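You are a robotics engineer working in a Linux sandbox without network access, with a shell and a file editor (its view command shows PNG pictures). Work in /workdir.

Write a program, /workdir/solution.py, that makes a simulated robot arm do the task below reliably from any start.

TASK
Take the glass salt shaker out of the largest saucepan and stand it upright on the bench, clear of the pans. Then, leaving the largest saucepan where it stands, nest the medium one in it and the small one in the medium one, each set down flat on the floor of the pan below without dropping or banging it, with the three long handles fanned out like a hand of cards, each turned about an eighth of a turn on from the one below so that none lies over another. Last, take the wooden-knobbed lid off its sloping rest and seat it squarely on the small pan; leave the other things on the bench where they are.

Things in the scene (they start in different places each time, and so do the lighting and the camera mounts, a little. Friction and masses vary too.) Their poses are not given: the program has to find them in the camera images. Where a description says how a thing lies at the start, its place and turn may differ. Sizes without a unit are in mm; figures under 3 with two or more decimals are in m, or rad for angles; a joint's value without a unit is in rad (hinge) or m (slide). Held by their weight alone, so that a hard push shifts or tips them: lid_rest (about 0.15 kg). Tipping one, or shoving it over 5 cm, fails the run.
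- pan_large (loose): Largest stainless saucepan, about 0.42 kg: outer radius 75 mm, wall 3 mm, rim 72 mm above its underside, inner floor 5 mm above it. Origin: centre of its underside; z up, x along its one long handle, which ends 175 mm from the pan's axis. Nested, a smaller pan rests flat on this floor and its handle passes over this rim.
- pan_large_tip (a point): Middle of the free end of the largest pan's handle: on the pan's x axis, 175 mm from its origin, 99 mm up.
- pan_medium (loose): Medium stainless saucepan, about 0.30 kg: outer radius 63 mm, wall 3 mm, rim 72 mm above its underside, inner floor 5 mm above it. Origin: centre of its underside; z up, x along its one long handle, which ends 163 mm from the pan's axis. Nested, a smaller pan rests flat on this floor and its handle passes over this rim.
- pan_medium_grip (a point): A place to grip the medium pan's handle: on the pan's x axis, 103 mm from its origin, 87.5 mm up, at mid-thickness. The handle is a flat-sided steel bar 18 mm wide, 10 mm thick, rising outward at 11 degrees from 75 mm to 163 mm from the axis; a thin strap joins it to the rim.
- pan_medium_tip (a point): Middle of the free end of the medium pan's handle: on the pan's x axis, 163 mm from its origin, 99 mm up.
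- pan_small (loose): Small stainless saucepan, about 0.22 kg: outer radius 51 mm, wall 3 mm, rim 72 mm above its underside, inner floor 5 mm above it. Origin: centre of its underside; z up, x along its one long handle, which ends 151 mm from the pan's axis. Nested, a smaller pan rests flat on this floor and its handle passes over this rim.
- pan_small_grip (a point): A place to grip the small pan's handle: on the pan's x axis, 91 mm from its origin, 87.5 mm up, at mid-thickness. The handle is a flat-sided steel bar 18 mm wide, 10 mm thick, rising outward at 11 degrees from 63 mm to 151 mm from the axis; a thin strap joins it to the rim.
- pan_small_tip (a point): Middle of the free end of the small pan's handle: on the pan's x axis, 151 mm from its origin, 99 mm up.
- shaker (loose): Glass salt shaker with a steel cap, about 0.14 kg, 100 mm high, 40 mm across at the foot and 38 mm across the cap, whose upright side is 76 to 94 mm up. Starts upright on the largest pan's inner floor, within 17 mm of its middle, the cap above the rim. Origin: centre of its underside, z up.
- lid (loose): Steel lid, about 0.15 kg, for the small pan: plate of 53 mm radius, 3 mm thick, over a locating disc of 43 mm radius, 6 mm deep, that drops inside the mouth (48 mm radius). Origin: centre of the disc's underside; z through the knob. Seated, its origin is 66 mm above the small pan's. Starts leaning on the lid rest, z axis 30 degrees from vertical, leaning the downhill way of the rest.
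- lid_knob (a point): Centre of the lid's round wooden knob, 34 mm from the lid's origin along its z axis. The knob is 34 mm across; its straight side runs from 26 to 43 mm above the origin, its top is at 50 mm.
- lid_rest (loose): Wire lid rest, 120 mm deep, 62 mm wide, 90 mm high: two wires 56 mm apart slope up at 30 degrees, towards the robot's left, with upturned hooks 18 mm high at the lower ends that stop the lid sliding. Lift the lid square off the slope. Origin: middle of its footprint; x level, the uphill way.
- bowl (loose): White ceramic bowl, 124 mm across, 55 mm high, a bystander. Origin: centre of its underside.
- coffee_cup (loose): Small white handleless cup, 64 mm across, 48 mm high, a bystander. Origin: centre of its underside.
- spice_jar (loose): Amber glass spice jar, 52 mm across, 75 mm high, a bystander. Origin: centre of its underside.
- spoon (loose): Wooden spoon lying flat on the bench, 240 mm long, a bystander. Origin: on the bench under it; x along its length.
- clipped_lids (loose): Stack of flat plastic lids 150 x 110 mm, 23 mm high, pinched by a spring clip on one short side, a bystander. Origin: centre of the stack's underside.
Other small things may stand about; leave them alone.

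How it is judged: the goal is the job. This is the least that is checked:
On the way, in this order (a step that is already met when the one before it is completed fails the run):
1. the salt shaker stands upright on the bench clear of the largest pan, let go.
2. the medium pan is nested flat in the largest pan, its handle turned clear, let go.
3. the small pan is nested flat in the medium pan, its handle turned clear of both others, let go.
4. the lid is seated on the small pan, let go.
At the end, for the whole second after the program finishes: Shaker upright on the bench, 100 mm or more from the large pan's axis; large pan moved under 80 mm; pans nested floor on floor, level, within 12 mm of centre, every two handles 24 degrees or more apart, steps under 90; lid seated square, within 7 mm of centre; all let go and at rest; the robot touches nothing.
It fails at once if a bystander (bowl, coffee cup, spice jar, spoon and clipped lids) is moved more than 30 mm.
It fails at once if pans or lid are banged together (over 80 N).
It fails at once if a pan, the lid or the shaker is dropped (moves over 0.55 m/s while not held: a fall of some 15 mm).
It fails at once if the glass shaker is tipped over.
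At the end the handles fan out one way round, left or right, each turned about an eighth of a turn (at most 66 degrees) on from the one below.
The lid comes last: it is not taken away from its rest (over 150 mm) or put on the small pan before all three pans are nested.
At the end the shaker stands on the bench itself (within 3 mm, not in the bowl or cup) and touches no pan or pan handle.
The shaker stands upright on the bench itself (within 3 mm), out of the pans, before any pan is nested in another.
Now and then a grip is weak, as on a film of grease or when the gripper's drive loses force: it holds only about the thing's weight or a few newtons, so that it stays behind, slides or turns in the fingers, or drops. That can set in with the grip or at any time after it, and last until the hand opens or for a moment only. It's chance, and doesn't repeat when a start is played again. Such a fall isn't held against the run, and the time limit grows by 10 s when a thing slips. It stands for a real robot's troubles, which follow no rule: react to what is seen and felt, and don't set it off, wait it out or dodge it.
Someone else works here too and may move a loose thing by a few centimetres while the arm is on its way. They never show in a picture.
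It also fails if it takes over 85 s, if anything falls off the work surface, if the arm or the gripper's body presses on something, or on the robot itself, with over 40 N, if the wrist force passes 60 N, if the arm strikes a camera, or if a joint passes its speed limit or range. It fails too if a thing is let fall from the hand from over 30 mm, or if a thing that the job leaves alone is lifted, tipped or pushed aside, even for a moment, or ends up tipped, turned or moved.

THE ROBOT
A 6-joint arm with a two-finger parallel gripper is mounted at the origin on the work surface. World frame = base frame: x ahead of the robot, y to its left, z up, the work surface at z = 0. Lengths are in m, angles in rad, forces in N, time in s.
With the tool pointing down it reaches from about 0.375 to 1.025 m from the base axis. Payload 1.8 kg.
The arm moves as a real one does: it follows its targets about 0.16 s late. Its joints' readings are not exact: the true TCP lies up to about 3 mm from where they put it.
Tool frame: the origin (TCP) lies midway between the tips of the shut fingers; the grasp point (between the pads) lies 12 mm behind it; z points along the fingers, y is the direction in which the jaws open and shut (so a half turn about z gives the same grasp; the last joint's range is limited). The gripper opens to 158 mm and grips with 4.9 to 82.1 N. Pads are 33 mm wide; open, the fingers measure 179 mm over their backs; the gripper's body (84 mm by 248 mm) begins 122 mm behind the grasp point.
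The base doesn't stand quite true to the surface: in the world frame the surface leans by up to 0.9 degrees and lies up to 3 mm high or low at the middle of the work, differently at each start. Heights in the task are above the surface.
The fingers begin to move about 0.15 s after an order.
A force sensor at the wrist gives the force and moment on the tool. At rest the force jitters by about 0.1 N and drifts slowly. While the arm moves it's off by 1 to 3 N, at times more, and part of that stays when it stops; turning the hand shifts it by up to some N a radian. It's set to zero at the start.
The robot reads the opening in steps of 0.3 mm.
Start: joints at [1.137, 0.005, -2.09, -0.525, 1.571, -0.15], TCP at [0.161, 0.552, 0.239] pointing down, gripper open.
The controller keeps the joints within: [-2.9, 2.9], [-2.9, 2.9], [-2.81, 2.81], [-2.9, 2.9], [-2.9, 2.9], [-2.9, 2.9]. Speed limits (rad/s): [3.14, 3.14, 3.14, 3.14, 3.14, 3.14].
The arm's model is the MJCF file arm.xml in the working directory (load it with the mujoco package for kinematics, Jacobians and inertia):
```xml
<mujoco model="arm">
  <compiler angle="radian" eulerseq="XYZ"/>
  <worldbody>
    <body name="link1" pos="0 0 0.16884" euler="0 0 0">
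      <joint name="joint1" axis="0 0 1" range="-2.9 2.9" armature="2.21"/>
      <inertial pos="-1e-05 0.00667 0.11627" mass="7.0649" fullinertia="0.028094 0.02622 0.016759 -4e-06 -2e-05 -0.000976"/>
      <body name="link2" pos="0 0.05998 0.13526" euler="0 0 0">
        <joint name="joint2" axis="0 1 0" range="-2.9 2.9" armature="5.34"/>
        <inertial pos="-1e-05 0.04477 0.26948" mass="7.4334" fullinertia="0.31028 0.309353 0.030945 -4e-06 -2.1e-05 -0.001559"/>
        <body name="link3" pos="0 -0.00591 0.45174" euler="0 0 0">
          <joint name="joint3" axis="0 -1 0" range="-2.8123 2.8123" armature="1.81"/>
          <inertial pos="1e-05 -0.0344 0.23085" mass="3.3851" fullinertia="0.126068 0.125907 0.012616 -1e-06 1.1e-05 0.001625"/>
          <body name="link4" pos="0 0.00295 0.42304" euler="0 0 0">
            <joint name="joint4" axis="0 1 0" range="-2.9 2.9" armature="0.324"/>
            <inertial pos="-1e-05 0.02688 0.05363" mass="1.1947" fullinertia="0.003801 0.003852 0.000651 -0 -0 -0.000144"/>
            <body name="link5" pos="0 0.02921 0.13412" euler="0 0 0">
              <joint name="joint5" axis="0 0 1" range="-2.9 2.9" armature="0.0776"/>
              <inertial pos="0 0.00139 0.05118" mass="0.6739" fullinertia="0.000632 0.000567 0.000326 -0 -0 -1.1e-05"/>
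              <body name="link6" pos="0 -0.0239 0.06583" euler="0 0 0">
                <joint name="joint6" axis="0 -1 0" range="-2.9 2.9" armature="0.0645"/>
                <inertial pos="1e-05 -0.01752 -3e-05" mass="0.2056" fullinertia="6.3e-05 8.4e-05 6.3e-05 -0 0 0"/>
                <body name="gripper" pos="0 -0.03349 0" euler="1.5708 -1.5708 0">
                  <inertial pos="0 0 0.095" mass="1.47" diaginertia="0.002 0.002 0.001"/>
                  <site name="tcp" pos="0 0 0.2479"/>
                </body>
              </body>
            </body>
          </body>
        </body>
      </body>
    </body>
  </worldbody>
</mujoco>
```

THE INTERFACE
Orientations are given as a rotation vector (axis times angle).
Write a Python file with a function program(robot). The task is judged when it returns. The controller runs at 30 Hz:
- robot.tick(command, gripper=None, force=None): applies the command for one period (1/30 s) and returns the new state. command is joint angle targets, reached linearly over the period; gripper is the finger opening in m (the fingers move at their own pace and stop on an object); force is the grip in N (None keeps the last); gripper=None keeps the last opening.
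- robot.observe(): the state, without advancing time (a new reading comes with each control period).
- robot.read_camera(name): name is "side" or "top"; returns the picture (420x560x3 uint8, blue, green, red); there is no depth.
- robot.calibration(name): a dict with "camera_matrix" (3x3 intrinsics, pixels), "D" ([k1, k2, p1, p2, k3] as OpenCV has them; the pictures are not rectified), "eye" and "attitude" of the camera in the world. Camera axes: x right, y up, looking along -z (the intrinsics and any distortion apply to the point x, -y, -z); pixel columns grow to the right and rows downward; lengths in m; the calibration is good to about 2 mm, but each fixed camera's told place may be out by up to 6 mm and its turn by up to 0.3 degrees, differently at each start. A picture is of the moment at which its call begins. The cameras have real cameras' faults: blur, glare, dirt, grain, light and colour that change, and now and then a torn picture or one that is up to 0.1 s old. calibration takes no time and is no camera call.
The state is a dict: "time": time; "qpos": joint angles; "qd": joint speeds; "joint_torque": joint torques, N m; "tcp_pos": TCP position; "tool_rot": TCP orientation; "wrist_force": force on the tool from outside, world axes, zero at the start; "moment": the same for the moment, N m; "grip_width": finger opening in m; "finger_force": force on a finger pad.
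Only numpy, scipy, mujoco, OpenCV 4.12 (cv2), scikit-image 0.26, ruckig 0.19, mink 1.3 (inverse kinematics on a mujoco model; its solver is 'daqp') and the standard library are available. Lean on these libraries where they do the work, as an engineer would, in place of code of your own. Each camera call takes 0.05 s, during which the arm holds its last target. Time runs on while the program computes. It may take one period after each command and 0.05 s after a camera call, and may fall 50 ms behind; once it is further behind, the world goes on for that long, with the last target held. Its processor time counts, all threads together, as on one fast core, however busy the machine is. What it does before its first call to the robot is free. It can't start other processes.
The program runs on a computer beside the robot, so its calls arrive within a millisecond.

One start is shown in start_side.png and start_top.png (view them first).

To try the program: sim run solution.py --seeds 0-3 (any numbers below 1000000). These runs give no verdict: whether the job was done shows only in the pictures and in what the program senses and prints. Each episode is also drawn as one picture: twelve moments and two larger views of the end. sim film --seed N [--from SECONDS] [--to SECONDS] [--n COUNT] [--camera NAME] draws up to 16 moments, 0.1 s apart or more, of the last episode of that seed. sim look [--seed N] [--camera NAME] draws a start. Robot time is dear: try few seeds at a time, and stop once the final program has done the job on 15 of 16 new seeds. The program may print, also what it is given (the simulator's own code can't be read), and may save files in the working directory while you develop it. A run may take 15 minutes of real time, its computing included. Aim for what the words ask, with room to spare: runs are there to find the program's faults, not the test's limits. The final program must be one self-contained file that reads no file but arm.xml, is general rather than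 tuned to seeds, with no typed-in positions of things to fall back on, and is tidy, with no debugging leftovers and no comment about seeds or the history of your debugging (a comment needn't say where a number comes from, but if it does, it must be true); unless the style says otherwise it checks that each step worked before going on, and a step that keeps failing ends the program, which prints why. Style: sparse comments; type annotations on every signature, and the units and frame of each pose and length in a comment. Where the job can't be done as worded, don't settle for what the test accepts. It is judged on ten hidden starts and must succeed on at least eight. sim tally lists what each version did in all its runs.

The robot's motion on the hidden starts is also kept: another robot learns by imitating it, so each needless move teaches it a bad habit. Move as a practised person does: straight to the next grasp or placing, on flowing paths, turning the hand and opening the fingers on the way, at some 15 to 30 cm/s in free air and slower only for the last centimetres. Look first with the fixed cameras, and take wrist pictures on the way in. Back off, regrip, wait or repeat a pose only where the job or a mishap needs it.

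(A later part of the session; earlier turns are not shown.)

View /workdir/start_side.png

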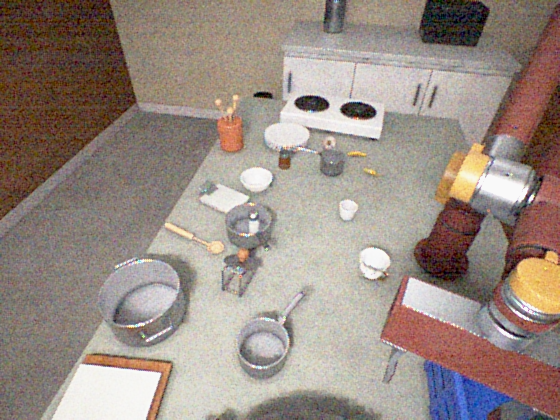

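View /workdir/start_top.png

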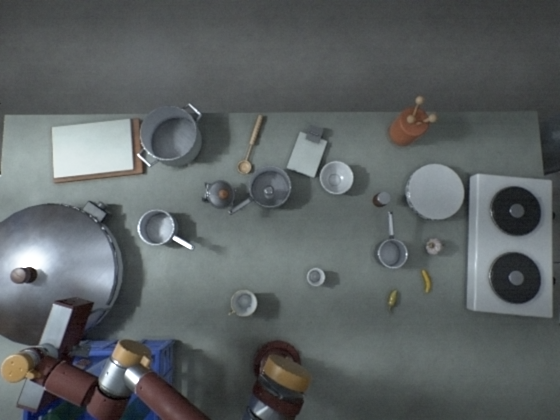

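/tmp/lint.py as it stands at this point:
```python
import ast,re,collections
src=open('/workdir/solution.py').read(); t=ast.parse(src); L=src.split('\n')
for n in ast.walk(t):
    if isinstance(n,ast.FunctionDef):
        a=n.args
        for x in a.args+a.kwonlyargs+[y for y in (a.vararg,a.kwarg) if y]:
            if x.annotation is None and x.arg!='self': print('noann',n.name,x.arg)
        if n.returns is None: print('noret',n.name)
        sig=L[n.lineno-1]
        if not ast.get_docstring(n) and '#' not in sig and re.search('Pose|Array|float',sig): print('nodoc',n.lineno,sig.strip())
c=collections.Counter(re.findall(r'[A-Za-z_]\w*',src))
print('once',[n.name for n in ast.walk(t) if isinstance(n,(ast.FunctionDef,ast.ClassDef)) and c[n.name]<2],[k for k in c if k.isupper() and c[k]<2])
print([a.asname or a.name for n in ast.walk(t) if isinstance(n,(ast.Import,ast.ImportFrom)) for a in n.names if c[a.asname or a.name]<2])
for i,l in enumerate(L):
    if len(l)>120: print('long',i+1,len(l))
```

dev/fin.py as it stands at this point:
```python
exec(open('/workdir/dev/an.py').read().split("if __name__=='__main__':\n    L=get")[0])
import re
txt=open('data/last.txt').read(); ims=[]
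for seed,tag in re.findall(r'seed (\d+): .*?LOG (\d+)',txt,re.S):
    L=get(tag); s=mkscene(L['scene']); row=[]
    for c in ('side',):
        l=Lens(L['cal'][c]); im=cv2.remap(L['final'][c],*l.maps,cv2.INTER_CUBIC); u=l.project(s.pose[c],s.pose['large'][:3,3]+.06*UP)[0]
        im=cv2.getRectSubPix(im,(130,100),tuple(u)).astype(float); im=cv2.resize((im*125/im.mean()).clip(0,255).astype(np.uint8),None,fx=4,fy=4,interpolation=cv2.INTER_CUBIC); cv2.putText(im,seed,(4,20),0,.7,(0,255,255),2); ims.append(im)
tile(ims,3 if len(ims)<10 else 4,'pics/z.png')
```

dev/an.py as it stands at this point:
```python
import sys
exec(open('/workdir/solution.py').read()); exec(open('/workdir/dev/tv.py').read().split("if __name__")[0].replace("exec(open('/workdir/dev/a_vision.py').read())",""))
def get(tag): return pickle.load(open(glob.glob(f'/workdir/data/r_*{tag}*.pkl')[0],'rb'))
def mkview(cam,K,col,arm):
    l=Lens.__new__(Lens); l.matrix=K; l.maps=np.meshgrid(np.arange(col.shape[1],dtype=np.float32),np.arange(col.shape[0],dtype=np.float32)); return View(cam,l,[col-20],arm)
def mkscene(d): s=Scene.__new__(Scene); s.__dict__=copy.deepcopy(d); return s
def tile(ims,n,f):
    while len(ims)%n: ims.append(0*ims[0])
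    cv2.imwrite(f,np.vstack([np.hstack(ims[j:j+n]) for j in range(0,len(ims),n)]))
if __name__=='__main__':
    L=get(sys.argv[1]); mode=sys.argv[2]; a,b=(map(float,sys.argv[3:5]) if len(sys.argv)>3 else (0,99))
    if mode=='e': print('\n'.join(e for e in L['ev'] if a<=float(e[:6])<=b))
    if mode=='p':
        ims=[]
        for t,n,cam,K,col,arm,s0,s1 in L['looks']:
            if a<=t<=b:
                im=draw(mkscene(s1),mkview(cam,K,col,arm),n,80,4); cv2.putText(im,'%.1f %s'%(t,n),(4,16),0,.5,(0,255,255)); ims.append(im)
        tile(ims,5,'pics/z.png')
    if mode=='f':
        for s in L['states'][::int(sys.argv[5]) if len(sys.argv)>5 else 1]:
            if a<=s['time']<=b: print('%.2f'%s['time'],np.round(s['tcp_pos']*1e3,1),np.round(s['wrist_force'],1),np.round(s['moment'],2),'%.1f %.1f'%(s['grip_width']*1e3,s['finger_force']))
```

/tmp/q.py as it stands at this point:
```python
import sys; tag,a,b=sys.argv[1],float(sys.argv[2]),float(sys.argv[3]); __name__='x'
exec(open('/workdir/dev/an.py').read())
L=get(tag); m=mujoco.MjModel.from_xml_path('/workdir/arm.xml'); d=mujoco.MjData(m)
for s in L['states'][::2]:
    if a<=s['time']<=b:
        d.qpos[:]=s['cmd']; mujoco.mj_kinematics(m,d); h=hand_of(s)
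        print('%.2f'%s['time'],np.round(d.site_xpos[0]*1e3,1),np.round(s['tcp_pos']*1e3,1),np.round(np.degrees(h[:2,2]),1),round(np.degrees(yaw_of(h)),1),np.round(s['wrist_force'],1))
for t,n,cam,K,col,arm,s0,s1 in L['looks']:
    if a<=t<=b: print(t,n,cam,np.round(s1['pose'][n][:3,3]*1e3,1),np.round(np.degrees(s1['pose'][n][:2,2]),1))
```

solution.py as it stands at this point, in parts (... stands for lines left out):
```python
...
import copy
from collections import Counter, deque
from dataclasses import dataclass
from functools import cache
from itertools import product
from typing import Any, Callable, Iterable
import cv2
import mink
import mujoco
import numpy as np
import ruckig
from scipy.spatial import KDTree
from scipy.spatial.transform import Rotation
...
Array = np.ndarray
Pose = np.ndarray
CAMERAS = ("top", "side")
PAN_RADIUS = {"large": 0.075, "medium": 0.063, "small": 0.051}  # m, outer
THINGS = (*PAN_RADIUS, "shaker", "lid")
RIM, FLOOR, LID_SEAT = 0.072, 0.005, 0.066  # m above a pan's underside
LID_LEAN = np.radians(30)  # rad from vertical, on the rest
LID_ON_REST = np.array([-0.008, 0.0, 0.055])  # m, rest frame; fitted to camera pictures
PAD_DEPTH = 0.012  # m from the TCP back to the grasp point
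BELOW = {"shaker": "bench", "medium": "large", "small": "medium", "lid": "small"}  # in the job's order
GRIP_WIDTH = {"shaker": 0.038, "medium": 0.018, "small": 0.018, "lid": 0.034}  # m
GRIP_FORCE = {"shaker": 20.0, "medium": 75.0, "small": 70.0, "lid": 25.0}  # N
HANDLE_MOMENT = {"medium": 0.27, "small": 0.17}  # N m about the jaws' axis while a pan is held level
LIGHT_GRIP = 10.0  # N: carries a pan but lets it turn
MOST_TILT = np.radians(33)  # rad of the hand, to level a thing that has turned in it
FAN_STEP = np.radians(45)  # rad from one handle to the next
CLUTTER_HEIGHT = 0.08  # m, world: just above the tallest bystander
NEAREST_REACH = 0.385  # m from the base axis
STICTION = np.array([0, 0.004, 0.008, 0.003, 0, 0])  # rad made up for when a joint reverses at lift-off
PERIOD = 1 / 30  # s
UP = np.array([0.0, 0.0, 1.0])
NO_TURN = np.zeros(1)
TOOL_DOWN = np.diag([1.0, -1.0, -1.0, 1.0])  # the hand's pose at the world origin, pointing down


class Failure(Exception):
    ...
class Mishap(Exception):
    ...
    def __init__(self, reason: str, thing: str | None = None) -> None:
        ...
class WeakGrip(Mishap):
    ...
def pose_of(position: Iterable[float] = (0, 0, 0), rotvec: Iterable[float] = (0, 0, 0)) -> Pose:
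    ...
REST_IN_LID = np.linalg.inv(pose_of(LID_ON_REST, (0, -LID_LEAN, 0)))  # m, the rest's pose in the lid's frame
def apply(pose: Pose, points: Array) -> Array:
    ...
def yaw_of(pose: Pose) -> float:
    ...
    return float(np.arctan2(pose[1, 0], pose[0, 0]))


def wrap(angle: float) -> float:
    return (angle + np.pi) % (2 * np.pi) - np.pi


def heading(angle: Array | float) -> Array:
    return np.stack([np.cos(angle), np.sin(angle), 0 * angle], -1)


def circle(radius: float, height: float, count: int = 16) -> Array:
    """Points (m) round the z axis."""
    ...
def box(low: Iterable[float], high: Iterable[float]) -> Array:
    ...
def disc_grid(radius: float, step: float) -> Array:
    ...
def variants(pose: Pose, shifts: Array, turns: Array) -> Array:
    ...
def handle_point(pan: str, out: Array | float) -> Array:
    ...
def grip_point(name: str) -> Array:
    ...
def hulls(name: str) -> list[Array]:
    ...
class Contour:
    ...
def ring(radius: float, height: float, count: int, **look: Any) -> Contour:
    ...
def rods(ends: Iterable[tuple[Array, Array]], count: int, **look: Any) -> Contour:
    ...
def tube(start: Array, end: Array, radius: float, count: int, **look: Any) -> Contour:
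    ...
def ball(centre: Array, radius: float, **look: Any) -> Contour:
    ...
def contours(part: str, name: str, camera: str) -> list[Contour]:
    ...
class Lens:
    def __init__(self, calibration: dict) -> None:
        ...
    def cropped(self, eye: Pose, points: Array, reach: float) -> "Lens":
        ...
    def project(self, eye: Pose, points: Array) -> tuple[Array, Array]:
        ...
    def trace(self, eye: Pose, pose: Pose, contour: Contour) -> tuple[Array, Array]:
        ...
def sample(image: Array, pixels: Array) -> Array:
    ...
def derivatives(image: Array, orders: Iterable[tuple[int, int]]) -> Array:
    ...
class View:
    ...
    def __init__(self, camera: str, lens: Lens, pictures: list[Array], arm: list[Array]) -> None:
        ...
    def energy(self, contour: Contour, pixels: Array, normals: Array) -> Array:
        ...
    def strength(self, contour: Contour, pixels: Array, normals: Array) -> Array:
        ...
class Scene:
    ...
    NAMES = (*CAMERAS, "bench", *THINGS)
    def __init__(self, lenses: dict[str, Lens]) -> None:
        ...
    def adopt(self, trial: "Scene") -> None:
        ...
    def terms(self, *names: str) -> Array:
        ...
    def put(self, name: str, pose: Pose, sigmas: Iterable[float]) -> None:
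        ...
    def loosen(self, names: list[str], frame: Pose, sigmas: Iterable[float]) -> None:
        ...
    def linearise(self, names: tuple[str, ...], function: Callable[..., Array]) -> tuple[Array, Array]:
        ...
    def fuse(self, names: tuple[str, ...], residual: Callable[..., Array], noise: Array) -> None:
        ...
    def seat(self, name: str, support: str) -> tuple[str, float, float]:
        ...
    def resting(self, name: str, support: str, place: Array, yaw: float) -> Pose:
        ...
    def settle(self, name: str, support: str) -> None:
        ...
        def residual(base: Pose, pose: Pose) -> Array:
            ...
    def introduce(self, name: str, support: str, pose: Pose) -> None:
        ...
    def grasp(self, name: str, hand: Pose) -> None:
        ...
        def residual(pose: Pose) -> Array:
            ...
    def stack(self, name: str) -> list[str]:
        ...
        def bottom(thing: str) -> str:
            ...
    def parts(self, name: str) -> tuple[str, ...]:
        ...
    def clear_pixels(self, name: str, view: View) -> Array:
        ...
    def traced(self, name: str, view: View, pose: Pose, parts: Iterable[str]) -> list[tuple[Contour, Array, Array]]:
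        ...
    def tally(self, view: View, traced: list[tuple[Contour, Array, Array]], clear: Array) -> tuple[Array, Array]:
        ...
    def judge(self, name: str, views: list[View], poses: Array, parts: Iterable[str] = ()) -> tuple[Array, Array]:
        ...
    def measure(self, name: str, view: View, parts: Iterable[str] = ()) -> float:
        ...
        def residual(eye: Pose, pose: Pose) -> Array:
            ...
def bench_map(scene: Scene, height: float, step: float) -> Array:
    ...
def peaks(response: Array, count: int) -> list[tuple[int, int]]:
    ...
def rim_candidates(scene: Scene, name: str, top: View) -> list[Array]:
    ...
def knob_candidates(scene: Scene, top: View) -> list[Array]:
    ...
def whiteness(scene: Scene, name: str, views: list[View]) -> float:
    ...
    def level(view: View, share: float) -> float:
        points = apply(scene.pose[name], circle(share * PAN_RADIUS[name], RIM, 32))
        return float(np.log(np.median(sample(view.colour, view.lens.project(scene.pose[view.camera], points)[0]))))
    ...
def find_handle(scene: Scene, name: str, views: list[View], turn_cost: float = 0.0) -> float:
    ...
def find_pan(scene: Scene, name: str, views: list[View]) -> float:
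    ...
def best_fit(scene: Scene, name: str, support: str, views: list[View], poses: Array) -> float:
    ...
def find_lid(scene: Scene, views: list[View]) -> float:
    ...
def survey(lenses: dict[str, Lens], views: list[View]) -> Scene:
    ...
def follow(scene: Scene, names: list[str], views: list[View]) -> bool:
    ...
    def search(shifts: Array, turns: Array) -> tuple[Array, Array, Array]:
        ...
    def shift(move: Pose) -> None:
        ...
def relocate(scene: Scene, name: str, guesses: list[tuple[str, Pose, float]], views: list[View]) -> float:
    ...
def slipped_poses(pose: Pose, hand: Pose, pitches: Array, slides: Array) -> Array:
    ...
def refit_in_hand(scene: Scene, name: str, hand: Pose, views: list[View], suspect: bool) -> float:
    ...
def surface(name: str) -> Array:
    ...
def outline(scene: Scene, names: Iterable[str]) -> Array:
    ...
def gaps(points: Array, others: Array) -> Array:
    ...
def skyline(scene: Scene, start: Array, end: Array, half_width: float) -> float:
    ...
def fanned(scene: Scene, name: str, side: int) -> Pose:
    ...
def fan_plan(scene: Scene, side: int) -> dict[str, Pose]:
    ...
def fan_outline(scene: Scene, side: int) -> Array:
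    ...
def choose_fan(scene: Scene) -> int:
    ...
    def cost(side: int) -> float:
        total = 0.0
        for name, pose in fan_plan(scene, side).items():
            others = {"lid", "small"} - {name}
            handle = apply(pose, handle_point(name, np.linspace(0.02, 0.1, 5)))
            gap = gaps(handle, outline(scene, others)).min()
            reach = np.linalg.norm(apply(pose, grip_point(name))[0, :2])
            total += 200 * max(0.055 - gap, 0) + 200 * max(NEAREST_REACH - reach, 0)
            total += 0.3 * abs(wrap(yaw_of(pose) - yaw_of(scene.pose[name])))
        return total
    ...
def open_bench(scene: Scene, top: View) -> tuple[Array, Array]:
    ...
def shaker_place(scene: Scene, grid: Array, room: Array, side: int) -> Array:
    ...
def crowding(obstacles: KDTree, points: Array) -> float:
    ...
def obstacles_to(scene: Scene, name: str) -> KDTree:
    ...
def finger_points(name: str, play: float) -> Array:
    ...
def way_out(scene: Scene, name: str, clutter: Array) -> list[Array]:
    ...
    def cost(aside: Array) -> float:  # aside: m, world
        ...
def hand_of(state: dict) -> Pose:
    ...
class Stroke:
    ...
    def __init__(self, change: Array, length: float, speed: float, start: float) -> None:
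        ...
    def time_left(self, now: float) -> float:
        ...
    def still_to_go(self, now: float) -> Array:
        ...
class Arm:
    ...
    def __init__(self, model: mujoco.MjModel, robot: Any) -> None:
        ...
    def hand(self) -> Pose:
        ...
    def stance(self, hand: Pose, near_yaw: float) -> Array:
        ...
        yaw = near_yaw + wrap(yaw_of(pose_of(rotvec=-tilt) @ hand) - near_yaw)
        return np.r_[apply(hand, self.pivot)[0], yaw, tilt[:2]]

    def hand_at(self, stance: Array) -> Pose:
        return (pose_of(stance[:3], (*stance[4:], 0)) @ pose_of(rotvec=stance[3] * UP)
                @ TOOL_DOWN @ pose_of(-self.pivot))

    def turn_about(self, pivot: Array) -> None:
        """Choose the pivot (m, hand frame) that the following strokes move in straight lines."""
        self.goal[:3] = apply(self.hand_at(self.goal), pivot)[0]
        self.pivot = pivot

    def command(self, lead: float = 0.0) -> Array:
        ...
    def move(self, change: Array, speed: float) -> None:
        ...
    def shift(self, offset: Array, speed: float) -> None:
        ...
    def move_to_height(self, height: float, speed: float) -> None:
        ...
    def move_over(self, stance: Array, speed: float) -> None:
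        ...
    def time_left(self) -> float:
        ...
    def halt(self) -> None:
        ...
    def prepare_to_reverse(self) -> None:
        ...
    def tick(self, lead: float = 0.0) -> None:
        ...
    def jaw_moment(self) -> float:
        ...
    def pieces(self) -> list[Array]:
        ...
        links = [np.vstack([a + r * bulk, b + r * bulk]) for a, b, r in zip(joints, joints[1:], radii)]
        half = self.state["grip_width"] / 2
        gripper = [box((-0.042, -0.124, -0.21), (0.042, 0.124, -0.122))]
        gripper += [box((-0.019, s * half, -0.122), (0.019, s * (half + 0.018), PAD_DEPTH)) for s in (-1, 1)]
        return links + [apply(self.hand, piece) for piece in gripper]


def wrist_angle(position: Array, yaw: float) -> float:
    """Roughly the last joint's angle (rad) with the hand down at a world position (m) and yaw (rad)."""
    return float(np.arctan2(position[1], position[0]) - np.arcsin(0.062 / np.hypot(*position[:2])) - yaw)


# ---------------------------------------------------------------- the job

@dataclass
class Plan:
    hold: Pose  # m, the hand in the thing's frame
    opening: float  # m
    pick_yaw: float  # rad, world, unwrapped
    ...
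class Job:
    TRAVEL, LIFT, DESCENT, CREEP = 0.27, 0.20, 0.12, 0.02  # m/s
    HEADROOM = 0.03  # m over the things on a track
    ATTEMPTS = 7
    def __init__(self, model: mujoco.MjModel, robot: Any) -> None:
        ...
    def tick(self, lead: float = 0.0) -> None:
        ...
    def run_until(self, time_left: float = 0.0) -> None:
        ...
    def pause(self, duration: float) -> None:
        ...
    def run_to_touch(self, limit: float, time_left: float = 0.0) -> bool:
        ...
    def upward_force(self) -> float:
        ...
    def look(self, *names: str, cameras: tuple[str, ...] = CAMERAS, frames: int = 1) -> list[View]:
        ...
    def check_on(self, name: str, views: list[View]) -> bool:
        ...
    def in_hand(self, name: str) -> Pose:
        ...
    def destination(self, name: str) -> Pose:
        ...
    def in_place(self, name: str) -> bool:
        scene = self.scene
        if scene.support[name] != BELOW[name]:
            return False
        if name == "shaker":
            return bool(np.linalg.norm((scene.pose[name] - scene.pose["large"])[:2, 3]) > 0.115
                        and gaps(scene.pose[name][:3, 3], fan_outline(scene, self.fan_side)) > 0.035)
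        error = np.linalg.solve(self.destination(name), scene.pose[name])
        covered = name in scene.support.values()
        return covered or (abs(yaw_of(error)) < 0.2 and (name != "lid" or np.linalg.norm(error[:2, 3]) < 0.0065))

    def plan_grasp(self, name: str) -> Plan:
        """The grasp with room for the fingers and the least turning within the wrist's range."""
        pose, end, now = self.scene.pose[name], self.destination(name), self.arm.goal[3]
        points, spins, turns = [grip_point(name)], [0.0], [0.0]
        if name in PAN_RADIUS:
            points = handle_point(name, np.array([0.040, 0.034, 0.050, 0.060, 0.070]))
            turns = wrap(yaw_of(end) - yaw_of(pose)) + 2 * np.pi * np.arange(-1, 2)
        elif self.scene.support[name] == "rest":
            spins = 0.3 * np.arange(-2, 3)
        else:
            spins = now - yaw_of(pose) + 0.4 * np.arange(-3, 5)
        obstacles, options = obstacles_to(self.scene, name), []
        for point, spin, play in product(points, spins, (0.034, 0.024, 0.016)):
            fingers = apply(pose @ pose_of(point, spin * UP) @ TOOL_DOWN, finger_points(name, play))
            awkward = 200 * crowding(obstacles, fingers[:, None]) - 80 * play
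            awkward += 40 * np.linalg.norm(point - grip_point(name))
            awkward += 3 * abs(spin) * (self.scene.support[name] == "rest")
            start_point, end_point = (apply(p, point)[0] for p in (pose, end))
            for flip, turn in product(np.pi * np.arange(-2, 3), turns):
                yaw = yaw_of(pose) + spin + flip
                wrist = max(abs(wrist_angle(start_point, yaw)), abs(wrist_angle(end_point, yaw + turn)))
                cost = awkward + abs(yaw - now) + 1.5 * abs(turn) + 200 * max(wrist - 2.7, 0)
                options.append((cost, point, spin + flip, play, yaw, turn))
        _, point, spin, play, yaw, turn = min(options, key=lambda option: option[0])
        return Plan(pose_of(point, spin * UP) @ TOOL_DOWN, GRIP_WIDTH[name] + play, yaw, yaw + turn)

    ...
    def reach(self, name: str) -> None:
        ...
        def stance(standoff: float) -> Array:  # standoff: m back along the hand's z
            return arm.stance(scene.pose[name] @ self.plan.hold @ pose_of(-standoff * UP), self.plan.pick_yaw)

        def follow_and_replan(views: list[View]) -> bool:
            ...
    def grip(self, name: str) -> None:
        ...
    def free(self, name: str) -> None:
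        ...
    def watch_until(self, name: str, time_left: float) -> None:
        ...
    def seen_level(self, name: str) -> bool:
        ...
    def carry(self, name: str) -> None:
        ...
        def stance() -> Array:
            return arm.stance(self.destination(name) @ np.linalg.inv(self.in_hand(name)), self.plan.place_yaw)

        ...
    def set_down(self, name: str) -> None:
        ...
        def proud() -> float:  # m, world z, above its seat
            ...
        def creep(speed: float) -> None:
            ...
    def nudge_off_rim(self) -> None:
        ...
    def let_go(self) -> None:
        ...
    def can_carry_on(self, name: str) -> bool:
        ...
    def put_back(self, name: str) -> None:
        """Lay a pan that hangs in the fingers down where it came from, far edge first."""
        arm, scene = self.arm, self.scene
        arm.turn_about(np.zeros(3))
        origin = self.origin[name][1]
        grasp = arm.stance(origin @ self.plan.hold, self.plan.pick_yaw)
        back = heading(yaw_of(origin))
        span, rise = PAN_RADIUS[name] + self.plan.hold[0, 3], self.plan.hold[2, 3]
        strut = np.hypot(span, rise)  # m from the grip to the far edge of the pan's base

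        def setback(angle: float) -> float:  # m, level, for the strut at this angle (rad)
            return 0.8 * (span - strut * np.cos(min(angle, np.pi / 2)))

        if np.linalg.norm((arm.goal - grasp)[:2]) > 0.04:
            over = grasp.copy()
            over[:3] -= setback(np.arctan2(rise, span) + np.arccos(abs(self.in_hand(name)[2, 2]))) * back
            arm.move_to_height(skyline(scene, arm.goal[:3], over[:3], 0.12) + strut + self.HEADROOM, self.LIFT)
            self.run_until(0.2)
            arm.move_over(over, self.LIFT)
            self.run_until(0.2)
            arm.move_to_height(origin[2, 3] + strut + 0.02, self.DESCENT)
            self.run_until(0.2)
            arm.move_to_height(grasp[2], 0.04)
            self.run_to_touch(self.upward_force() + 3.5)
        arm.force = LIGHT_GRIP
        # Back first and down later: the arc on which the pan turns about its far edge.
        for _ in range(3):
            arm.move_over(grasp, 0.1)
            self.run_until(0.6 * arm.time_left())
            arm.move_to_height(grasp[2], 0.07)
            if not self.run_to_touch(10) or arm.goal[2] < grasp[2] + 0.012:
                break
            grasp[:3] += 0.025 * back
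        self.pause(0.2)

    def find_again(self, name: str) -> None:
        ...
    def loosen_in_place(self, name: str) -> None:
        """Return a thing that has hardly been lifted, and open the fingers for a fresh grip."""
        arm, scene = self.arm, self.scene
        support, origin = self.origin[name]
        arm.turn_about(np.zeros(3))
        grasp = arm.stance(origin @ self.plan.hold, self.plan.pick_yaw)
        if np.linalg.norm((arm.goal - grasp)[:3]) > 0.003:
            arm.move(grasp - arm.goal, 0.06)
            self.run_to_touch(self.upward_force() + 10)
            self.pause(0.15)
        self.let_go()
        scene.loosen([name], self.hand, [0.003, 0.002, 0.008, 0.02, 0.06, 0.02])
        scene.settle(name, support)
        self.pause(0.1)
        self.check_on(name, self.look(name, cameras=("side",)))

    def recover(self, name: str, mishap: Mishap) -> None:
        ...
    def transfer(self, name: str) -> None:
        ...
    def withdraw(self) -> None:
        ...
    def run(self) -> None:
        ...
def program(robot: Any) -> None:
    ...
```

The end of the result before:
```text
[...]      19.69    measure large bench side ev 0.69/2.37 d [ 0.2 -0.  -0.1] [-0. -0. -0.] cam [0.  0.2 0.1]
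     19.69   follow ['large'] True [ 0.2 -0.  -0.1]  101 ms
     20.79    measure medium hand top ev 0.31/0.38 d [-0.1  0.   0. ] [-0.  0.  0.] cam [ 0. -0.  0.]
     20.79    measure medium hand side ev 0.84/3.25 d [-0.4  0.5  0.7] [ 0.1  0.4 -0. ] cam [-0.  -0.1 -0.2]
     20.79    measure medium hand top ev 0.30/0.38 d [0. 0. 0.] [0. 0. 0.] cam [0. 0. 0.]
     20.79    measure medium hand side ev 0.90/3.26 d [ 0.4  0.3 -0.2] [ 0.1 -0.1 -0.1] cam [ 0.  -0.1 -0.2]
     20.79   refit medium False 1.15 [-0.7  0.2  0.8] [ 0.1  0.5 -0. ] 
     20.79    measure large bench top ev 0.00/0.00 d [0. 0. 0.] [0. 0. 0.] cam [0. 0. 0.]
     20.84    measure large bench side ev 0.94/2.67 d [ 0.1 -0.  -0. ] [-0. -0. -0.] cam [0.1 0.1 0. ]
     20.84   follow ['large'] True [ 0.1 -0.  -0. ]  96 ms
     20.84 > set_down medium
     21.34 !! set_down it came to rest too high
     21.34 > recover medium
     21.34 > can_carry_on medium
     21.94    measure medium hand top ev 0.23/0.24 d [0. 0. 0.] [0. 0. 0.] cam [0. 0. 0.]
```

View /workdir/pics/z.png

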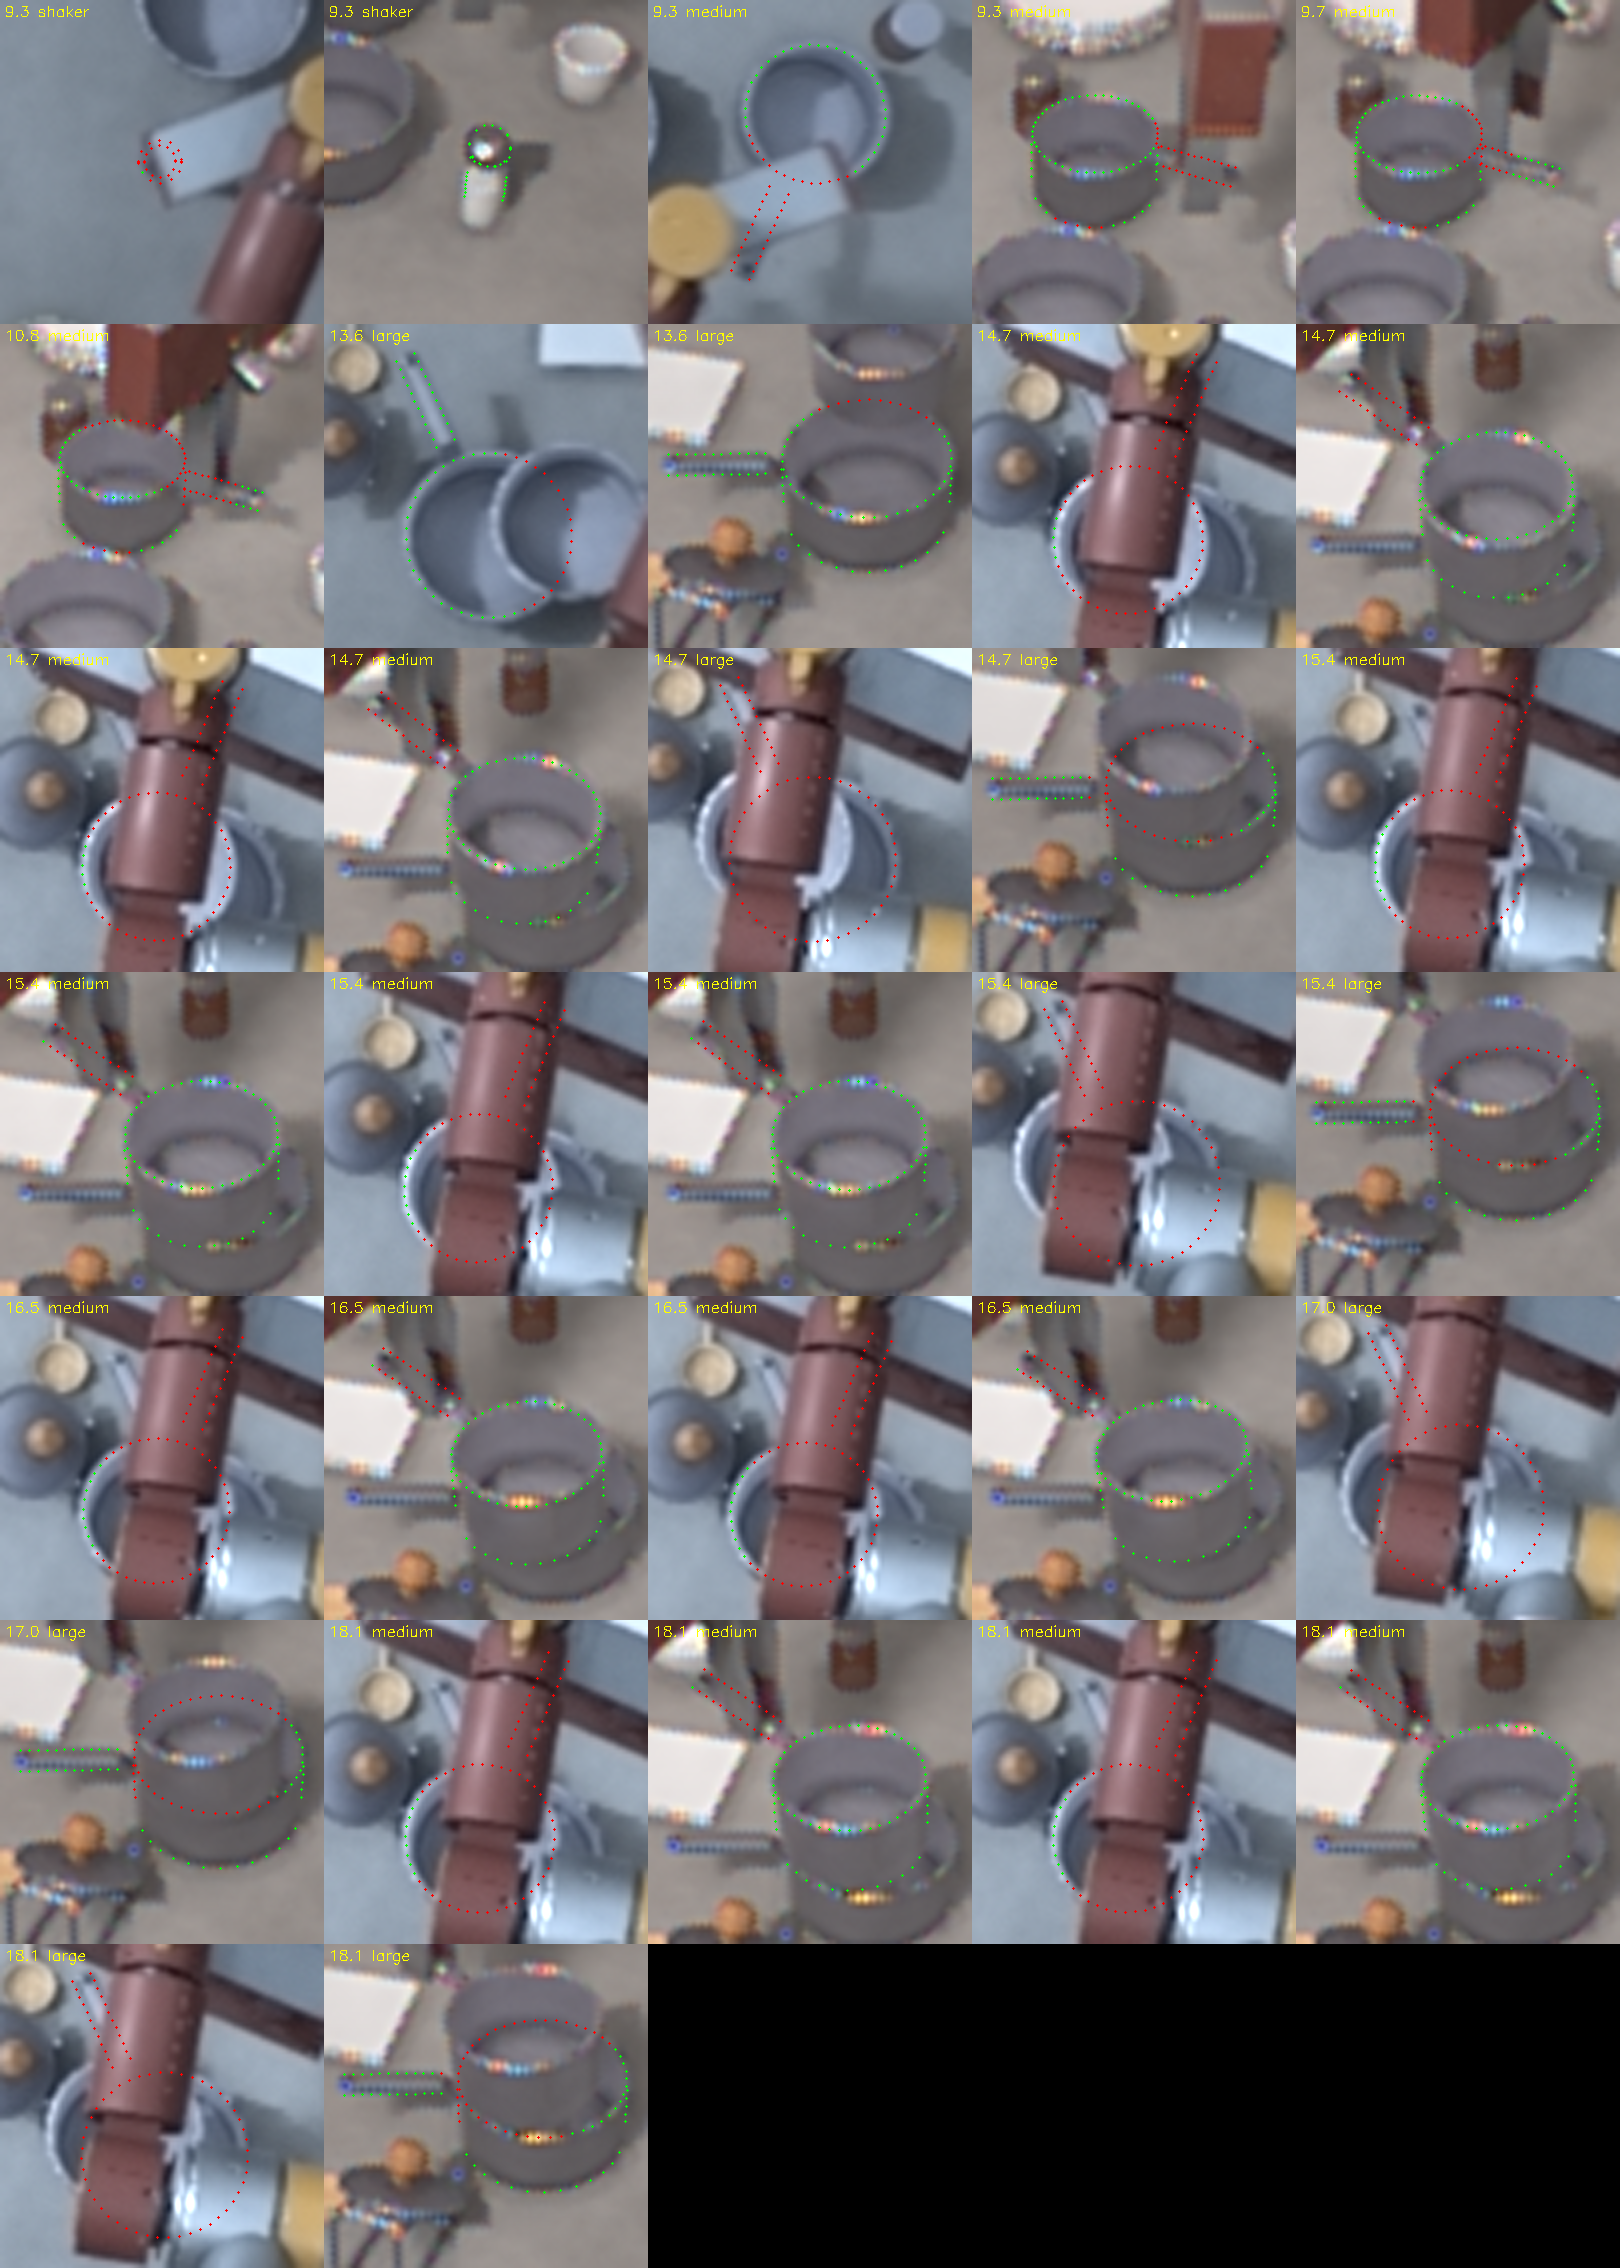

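```bash
cd /workdir && cat > /tmp/q8.py <<'E'
import sys; __name__='x'
exec(open('/workdir/dev/an.py').read())
np.set_printoptions(linewidth=200,suppress=True,precision=3)
L=get('092371288758')
for s in L['states'][::15]:
    if 7<s['time']<17: h=hand_of(s); print('%.1f'%s['time'],s['cmd'],h[:3,3],'%.2f'%yaw_of(h),'%.2f'%wrap(wrist_angle(h[:3,3],yaw_of(h))))
for t,n,cam,K,col,arm,s0,s1 in L['looks']:
    if 13<=t<=16: print(t,n,cam,np.round(s1['pose'][n][:3,3]*1e3,1),np.degrees(yaw_of(s1['pose'][n])))
E
python /tmp/q8.py
```

```text
7.4 [-0.186  0.018 -2.678 -1.141  1.568 -1.473] [0.405 0.01  0.088] 1.29 -1.41
7.9 [-0.187 -0.047 -2.664 -1.066  1.568 -1.473] [0.404 0.011 0.088] 1.29 -1.41
8.4 [-0.216 -0.214 -2.6   -0.836  1.569 -1.406] [0.404 0.011 0.142] 1.27 -1.40
8.9 [-0.405 -0.116 -2.527 -0.857  1.571 -0.894] [ 0.422 -0.057  0.147] 0.73 -1.01
9.5 [-0.584  0.032 -2.386 -0.86   1.572 -0.208] [ 0.455 -0.171  0.147] -0.17 -0.32
10.0 [-0.605  0.169 -2.4   -1.012  1.572 -0.108] [ 0.47  -0.216  0.124] -0.49 -0.06
10.5 [-0.604  0.208 -2.409 -1.059  1.572 -0.108] [ 0.469 -0.218  0.09 ] -0.49 -0.06
11.1 [-0.604  0.164 -2.393 -1.006  1.572 -0.108] [ 0.468 -0.218  0.09 ] -0.50 -0.06
11.6 [-0.605 -0.05  -2.303 -0.699  1.572 -0.118] [ 0.467 -0.218  0.168] -0.50 -0.06
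12.1 [-0.641 -0.079 -2.296 -0.659  1.572 -0.691] [ 0.458 -0.226  0.207] -0.18 -0.40
12.6 [-0.629 -0.004 -2.223 -0.659  1.571 -1.43 ] [ 0.469 -0.246  0.208] 0.56 -1.16
13.1 [-0.532  0.103 -2.106 -0.648  1.57  -2.082] [ 0.525 -0.24   0.209] 1.30 -1.84
13.7 [-0.338  0.194 -1.996 -0.629  1.568 -2.787] [ 0.607 -0.166  0.209] 2.20 -2.56
14.2 [-0.197  0.233 -1.976 -0.644  1.531 -2.885] [ 0.644 -0.063  0.207] 2.67 -2.86
14.8 [-0.197  0.251 -1.981 -0.662  1.532 -2.885] [ 0.648 -0.054  0.189] 2.69 -2.87
15.3 [-0.203  0.282 -1.891 -0.516  1.546 -2.885] [ 0.651 -0.05   0.188] 2.69 -2.86
15.9 [-0.203  0.342 -1.928 -0.611  1.546 -2.885] [ 0.652 -0.054  0.167] 2.68 -2.86
16.6 [-0.203  0.319 -1.91  -0.572  1.545 -2.885] [ 0.654 -0.056  0.162] 2.68 -2.86
13.575 large top [553.4 -48.5   2.8] 23.586522663078167
13.575 large side [553.5 -48.3   2.9] 23.507512080721863
14.7083 medium top [560.8 -15.8  99.4] -25.978843210257537
14.7083 medium side [560.5 -14.6  96.4] -26.154832873944663
14.7083 medium top [565.3 -18.4  90.6] -25.784837261721233
14.7083 medium side [565.9 -18.6  89.7] -25.788719068244273
14.7083 large top [553.5 -48.4   2.9] 23.509651362876163
14.7083 large side [553.5 -48.5   2.9] 23.48425161056707
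15.4083 medium top [561.3 -11.6  97.2] -25.69994132649482
15.4083 medium side [561.7 -11.5  96.9] -25.71616492235346
15.4083 medium top [562.7 -12.3  95.5] -25.65280855830299
15.4083 medium side [564.1 -12.9  95.1] -25.728747966162807
15.4083 large top [553.5 -48.5   2.9] 23.485860623667808
15.4083 large side [553.5 -48.5   2.9] 23.467686005875496
```

```bash
cd /workdir && python - <<'E'
def sub(s,a,b):
    assert s.count(a)==1,(s.count(a),a); return s.replace(a,b)
p='dev/b_motion.py'; s=open(p).read()
s=s[:s.index("\n\ndef wrist_angle")]
s=sub(s,"""    def turn_about(""","""    def within_wrist(self, stance: Array) -> Array:
        \"\"\"The stance, turned back about its pivot as far as the last joint's range demands.\"\"\"
        stance = stance.copy()
        for _ in range(3):
            angle = wrist_angle(self.hand_at(stance)[:3, 3], stance[3])
            stance[3] += angle - np.clip(angle, -WRIST_RANGE, WRIST_RANGE)
        return stance

    def turn_about(""")
open(p,'w').write(s)
p='dev/a_vision.py'; s=open(p).read()
s=sub(s,"NEAREST_REACH = 0.385  # m from the base axis\n","NEAREST_REACH = 0.385  # m from the base axis\nWRIST_RANGE = 2.86  # rad either way, just inside the last joint's limit\n")
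s=sub(s,"def heading(",'''def wrist_angle(position: Array, yaw: float) -> float:
    """The last joint's angle (rad, unwrapped) with the hand down at a world position (m) and yaw (rad)."""
    sideways = 0.0862  # m from the base axis to the wrist's plane
    return float(np.arctan2(position[1], position[0]) - np.arcsin(sideways / np.hypot(*position[:2])) - yaw)


def heading(''')
s=sub(s,"""            total += 0.3 * abs(wrap(yaw_of(pose) - yaw_of(scene.pose[name])))
""","""            angles = [wrist_angle(apply(p, grip_point(name))[0], yaw_of(p)) for p in (scene.pose[name], pose)]
            wrist = min(max(abs(wrap(angle + flip)) for angle in angles) for flip in (0, np.pi))
            total += 15 * max(wrist - WRIST_RANGE, 0) + 0.3 * abs(wrap(yaw_of(pose) - yaw_of(scene.pose[name])))
""")
s=sub(s,"float(np.log(np.median(sample(view.colour, view.lens.project(scene.pose[view.camera], points)[0]))))","float(np.log1p(np.median(sample(view.colour, view.lens.project(scene.pose[view.camera], points)[0]))))")
open(p,'w').write(s)
p='dev/c_job.py'; s=open(p).read()
s=sub(s,"""            return arm.stance(scene.pose[name] @ self.plan.hold @ pose_of(-standoff * UP), self.plan.pick_yaw)
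""","""            hand = scene.pose[name] @ self.plan.hold @ pose_of(-standoff * UP)
            return arm.within_wrist(arm.stance(hand, self.plan.pick_yaw))
""")
s=sub(s,"""            return arm.stance(self.destination(name) @ np.linalg.inv(self.in_hand(name)), self.plan.place_yaw)
""","""            hand = self.destination(name) @ np.linalg.inv(self.in_hand(name))
            return arm.within_wrist(arm.stance(hand, self.plan.place_yaw))
""")
s=sub(s,"abs(yaw_of(error)) < 0.2 and","abs(yaw_of(error)) < 0.3 and")
s=sub(s,"200 * max(wrist - 2.7, 0)","200 * max(wrist + 0.12 - WRIST_RANGE, 0)")
s=sub(s,"arm.stance(origin @ self.plan.hold, self.plan.pick_yaw)\n        back","arm.within_wrist(arm.stance(origin @ self.plan.hold, self.plan.pick_yaw))\n        back")
s=sub(s,"arm.stance(origin @ self.plan.hold, self.plan.pick_yaw)\n        if","arm.within_wrist(arm.stance(origin @ self.plan.hold, self.plan.pick_yaw))\n        if")
open(p,'w').write(s)
E
cat dev/a_vision.py dev/b_motion.py dev/c_job.py > solution.py; python /tmp/lint.py | grep -v nodoc; python - <<'E'
import pickle
try:
    exec(open('/workdir/solution.py').read()); d=pickle.load(open('/workdir/data/scenes.pkl','rb')); print(type(d),len(d)); x=d[0]; print(type(x), [type(y) for y in x] if isinstance(x,(tuple,list)) else getattr(x,'keys',lambda:0)())
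except Exception as e: print(e)
E
ls dev
```

```text
once ['program'] ['TCP', 'D', 'CV_32FC1', 'COLOR_BGR2GRAY', 'DIST_L2', 'SE3']
[]
<class 'list'> 60
<class 'dict'> dict_keys(['pose', 'support', 'cov'])
a_vision.py
an.py
b_motion.py
c_job.py
fin.py
fit.py
fm.py
grab.py
mont.py
mv.py
mva.py
p1.py
p2.py
p3.py
pl.py
run.sh
sol_v14.py
sp.py
t.py
tune.py
tv.py
wrap.py
x.py
x2.py
z.py
```

```bash
cd /workdir && cat > dev/dry.py <<'E'
import sys,pickle
exec(open('/workdir/solution.py').read())
np.set_printoptions(linewidth=200,suppress=True,precision=2)
model=mujoco.MjModel.from_xml_path('/workdir/arm.xml'); D=pickle.load(open('/workdir/data/scenes.pkl','rb'))
class Fake:
    def __init__(s): s.q=np.array([1.137,0.005,-2.09,-0.525,1.571,-0.15]); s.t=0; s.d=mujoco.MjData(model); s.J=None; s.w=.158; s.f=20; s.err=np.zeros(3); s.v=0; s.mk()
    def mk(s):
        s.d.qpos[:]=s.q; mujoco.mj_kinematics(model,s.d); J=s.J; F=np.zeros(3)
        if J and J.held and J.setting and J.scene.pose[J.held][2,3]<J.destination(J.held)[2,3]: F[2]=9
        s.s=dict(time=s.t,qpos=s.q,tcp_pos=s.d.site_xpos[0].copy(),tool_rot=Rotation.from_matrix(s.d.site_xmat[0].reshape(3,3)).as_rotvec(),wrist_force=F,moment=np.zeros(3),grip_width=s.w,finger_force=s.f)
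    def observe(s): return s.s
    def tick(s,q,g,f):
        s.v=max(s.v,np.abs(q-s.q).max()*30); s.q=np.array(q); s.t+=1/30; s.f=f; s.w=max(g,GRIP_WIDTH[s.J.cur]); s.mk()
        if abs(s.J.arm.boost).max()<2e-3:
            e=np.linalg.solve(s.J.arm.hand_at(s.J.arm.command()),hand_of(s.s)); e=np.linalg.norm(e[:3,3])*1e3
            if e>s.err[0]: s.err=np.array([e,s.t,np.abs(s.q/np.array([2.9,2.9,2.81,2.9,2.9,2.9])).argmax()+1]); s.who=(s.J.cur,s.J.held,round(s.s['tcp_pos'][2],3))
        return s.s
class J2(Job):
    def look(s,*a,**k): return [None]
    def check_on(s,*a): return True
    def seen_level(s,*a): return True
    def set_down(s,n): s.setting=True; Job.set_down(s,n); s.setting=False
    def transfer(s,n): s.cur=n; Job.transfer(s,n)
    def recover(s,n,m): raise Failure(str(m))
Scene.measure=lambda *a,**k:1.; refit_in_hand=lambda *a:1.; follow=lambda *a:True
lo,hi=map(int,sys.argv[1:3])
for i in range(lo,hi):
    rng=np.random.default_rng(i); sc=Scene.__new__(Scene); sc.__dict__=copy.deepcopy(D[i%60])
    if i>=60:
        for n in PAN_RADIUS: sc.pose[n]=variants(sc.pose[n],np.zeros((1,2)),np.array([yaw_of(D[rng.integers(60)]['pose'][n])-yaw_of(sc.pose[n])]))[0]
    r=Fake(); J=J2.__new__(J2); J.robot=r; J.arm=Arm(model,r); J.hand=J.arm.hand; J.held=J.unchecked=None; J.origin={}; J.recovering=J.grip_faltered=J.setting=False; J.empty_moment=J.loaded_moment=0.; J.scene=sc; r.J=J
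    J.fan_side=choose_fan(sc); g=bench_map(sc,0,.005); J.bench=(g,np.full(g.shape[:2],.1)); msg=''
    try: J.run()
    except Failure as f: msg=str(f)
    st=[np.degrees(wrap(yaw_of(sc.pose[a])-yaw_of(sc.pose[b]))) for a,b in (('medium','large'),('small','medium'))]
    if msg or r.err[0]>2.5 or max(abs(abs(x)-45) for x in st)>1.5 or r.v>2.6: print(i,msg,'err',r.err,r.who,'steps',np.array(st),'v %.1f t %.1f'%(r.v,r.t),flush=True)
E
nproc; for k in 0 60 120 180; do (OPENBLAS_NUM_THREADS=1 python dev/dry.py $k $((k+60)) > /tmp/dry$k.txt 2>&1 &) ; done; sleep 5; while pgrep -f dev/dry.py >/dev/null; do sleep 2; done; cat /tmp/dry0.txt /tmp/dry60.txt /tmp/dry120.txt /tmp/dry180.txt
```

```text
4
131  err [ 7.15 11.07  3.  ] ('medium', None, np.float64(0.079)) steps [45.03 45.  ] v 1.8 t 31.4
```

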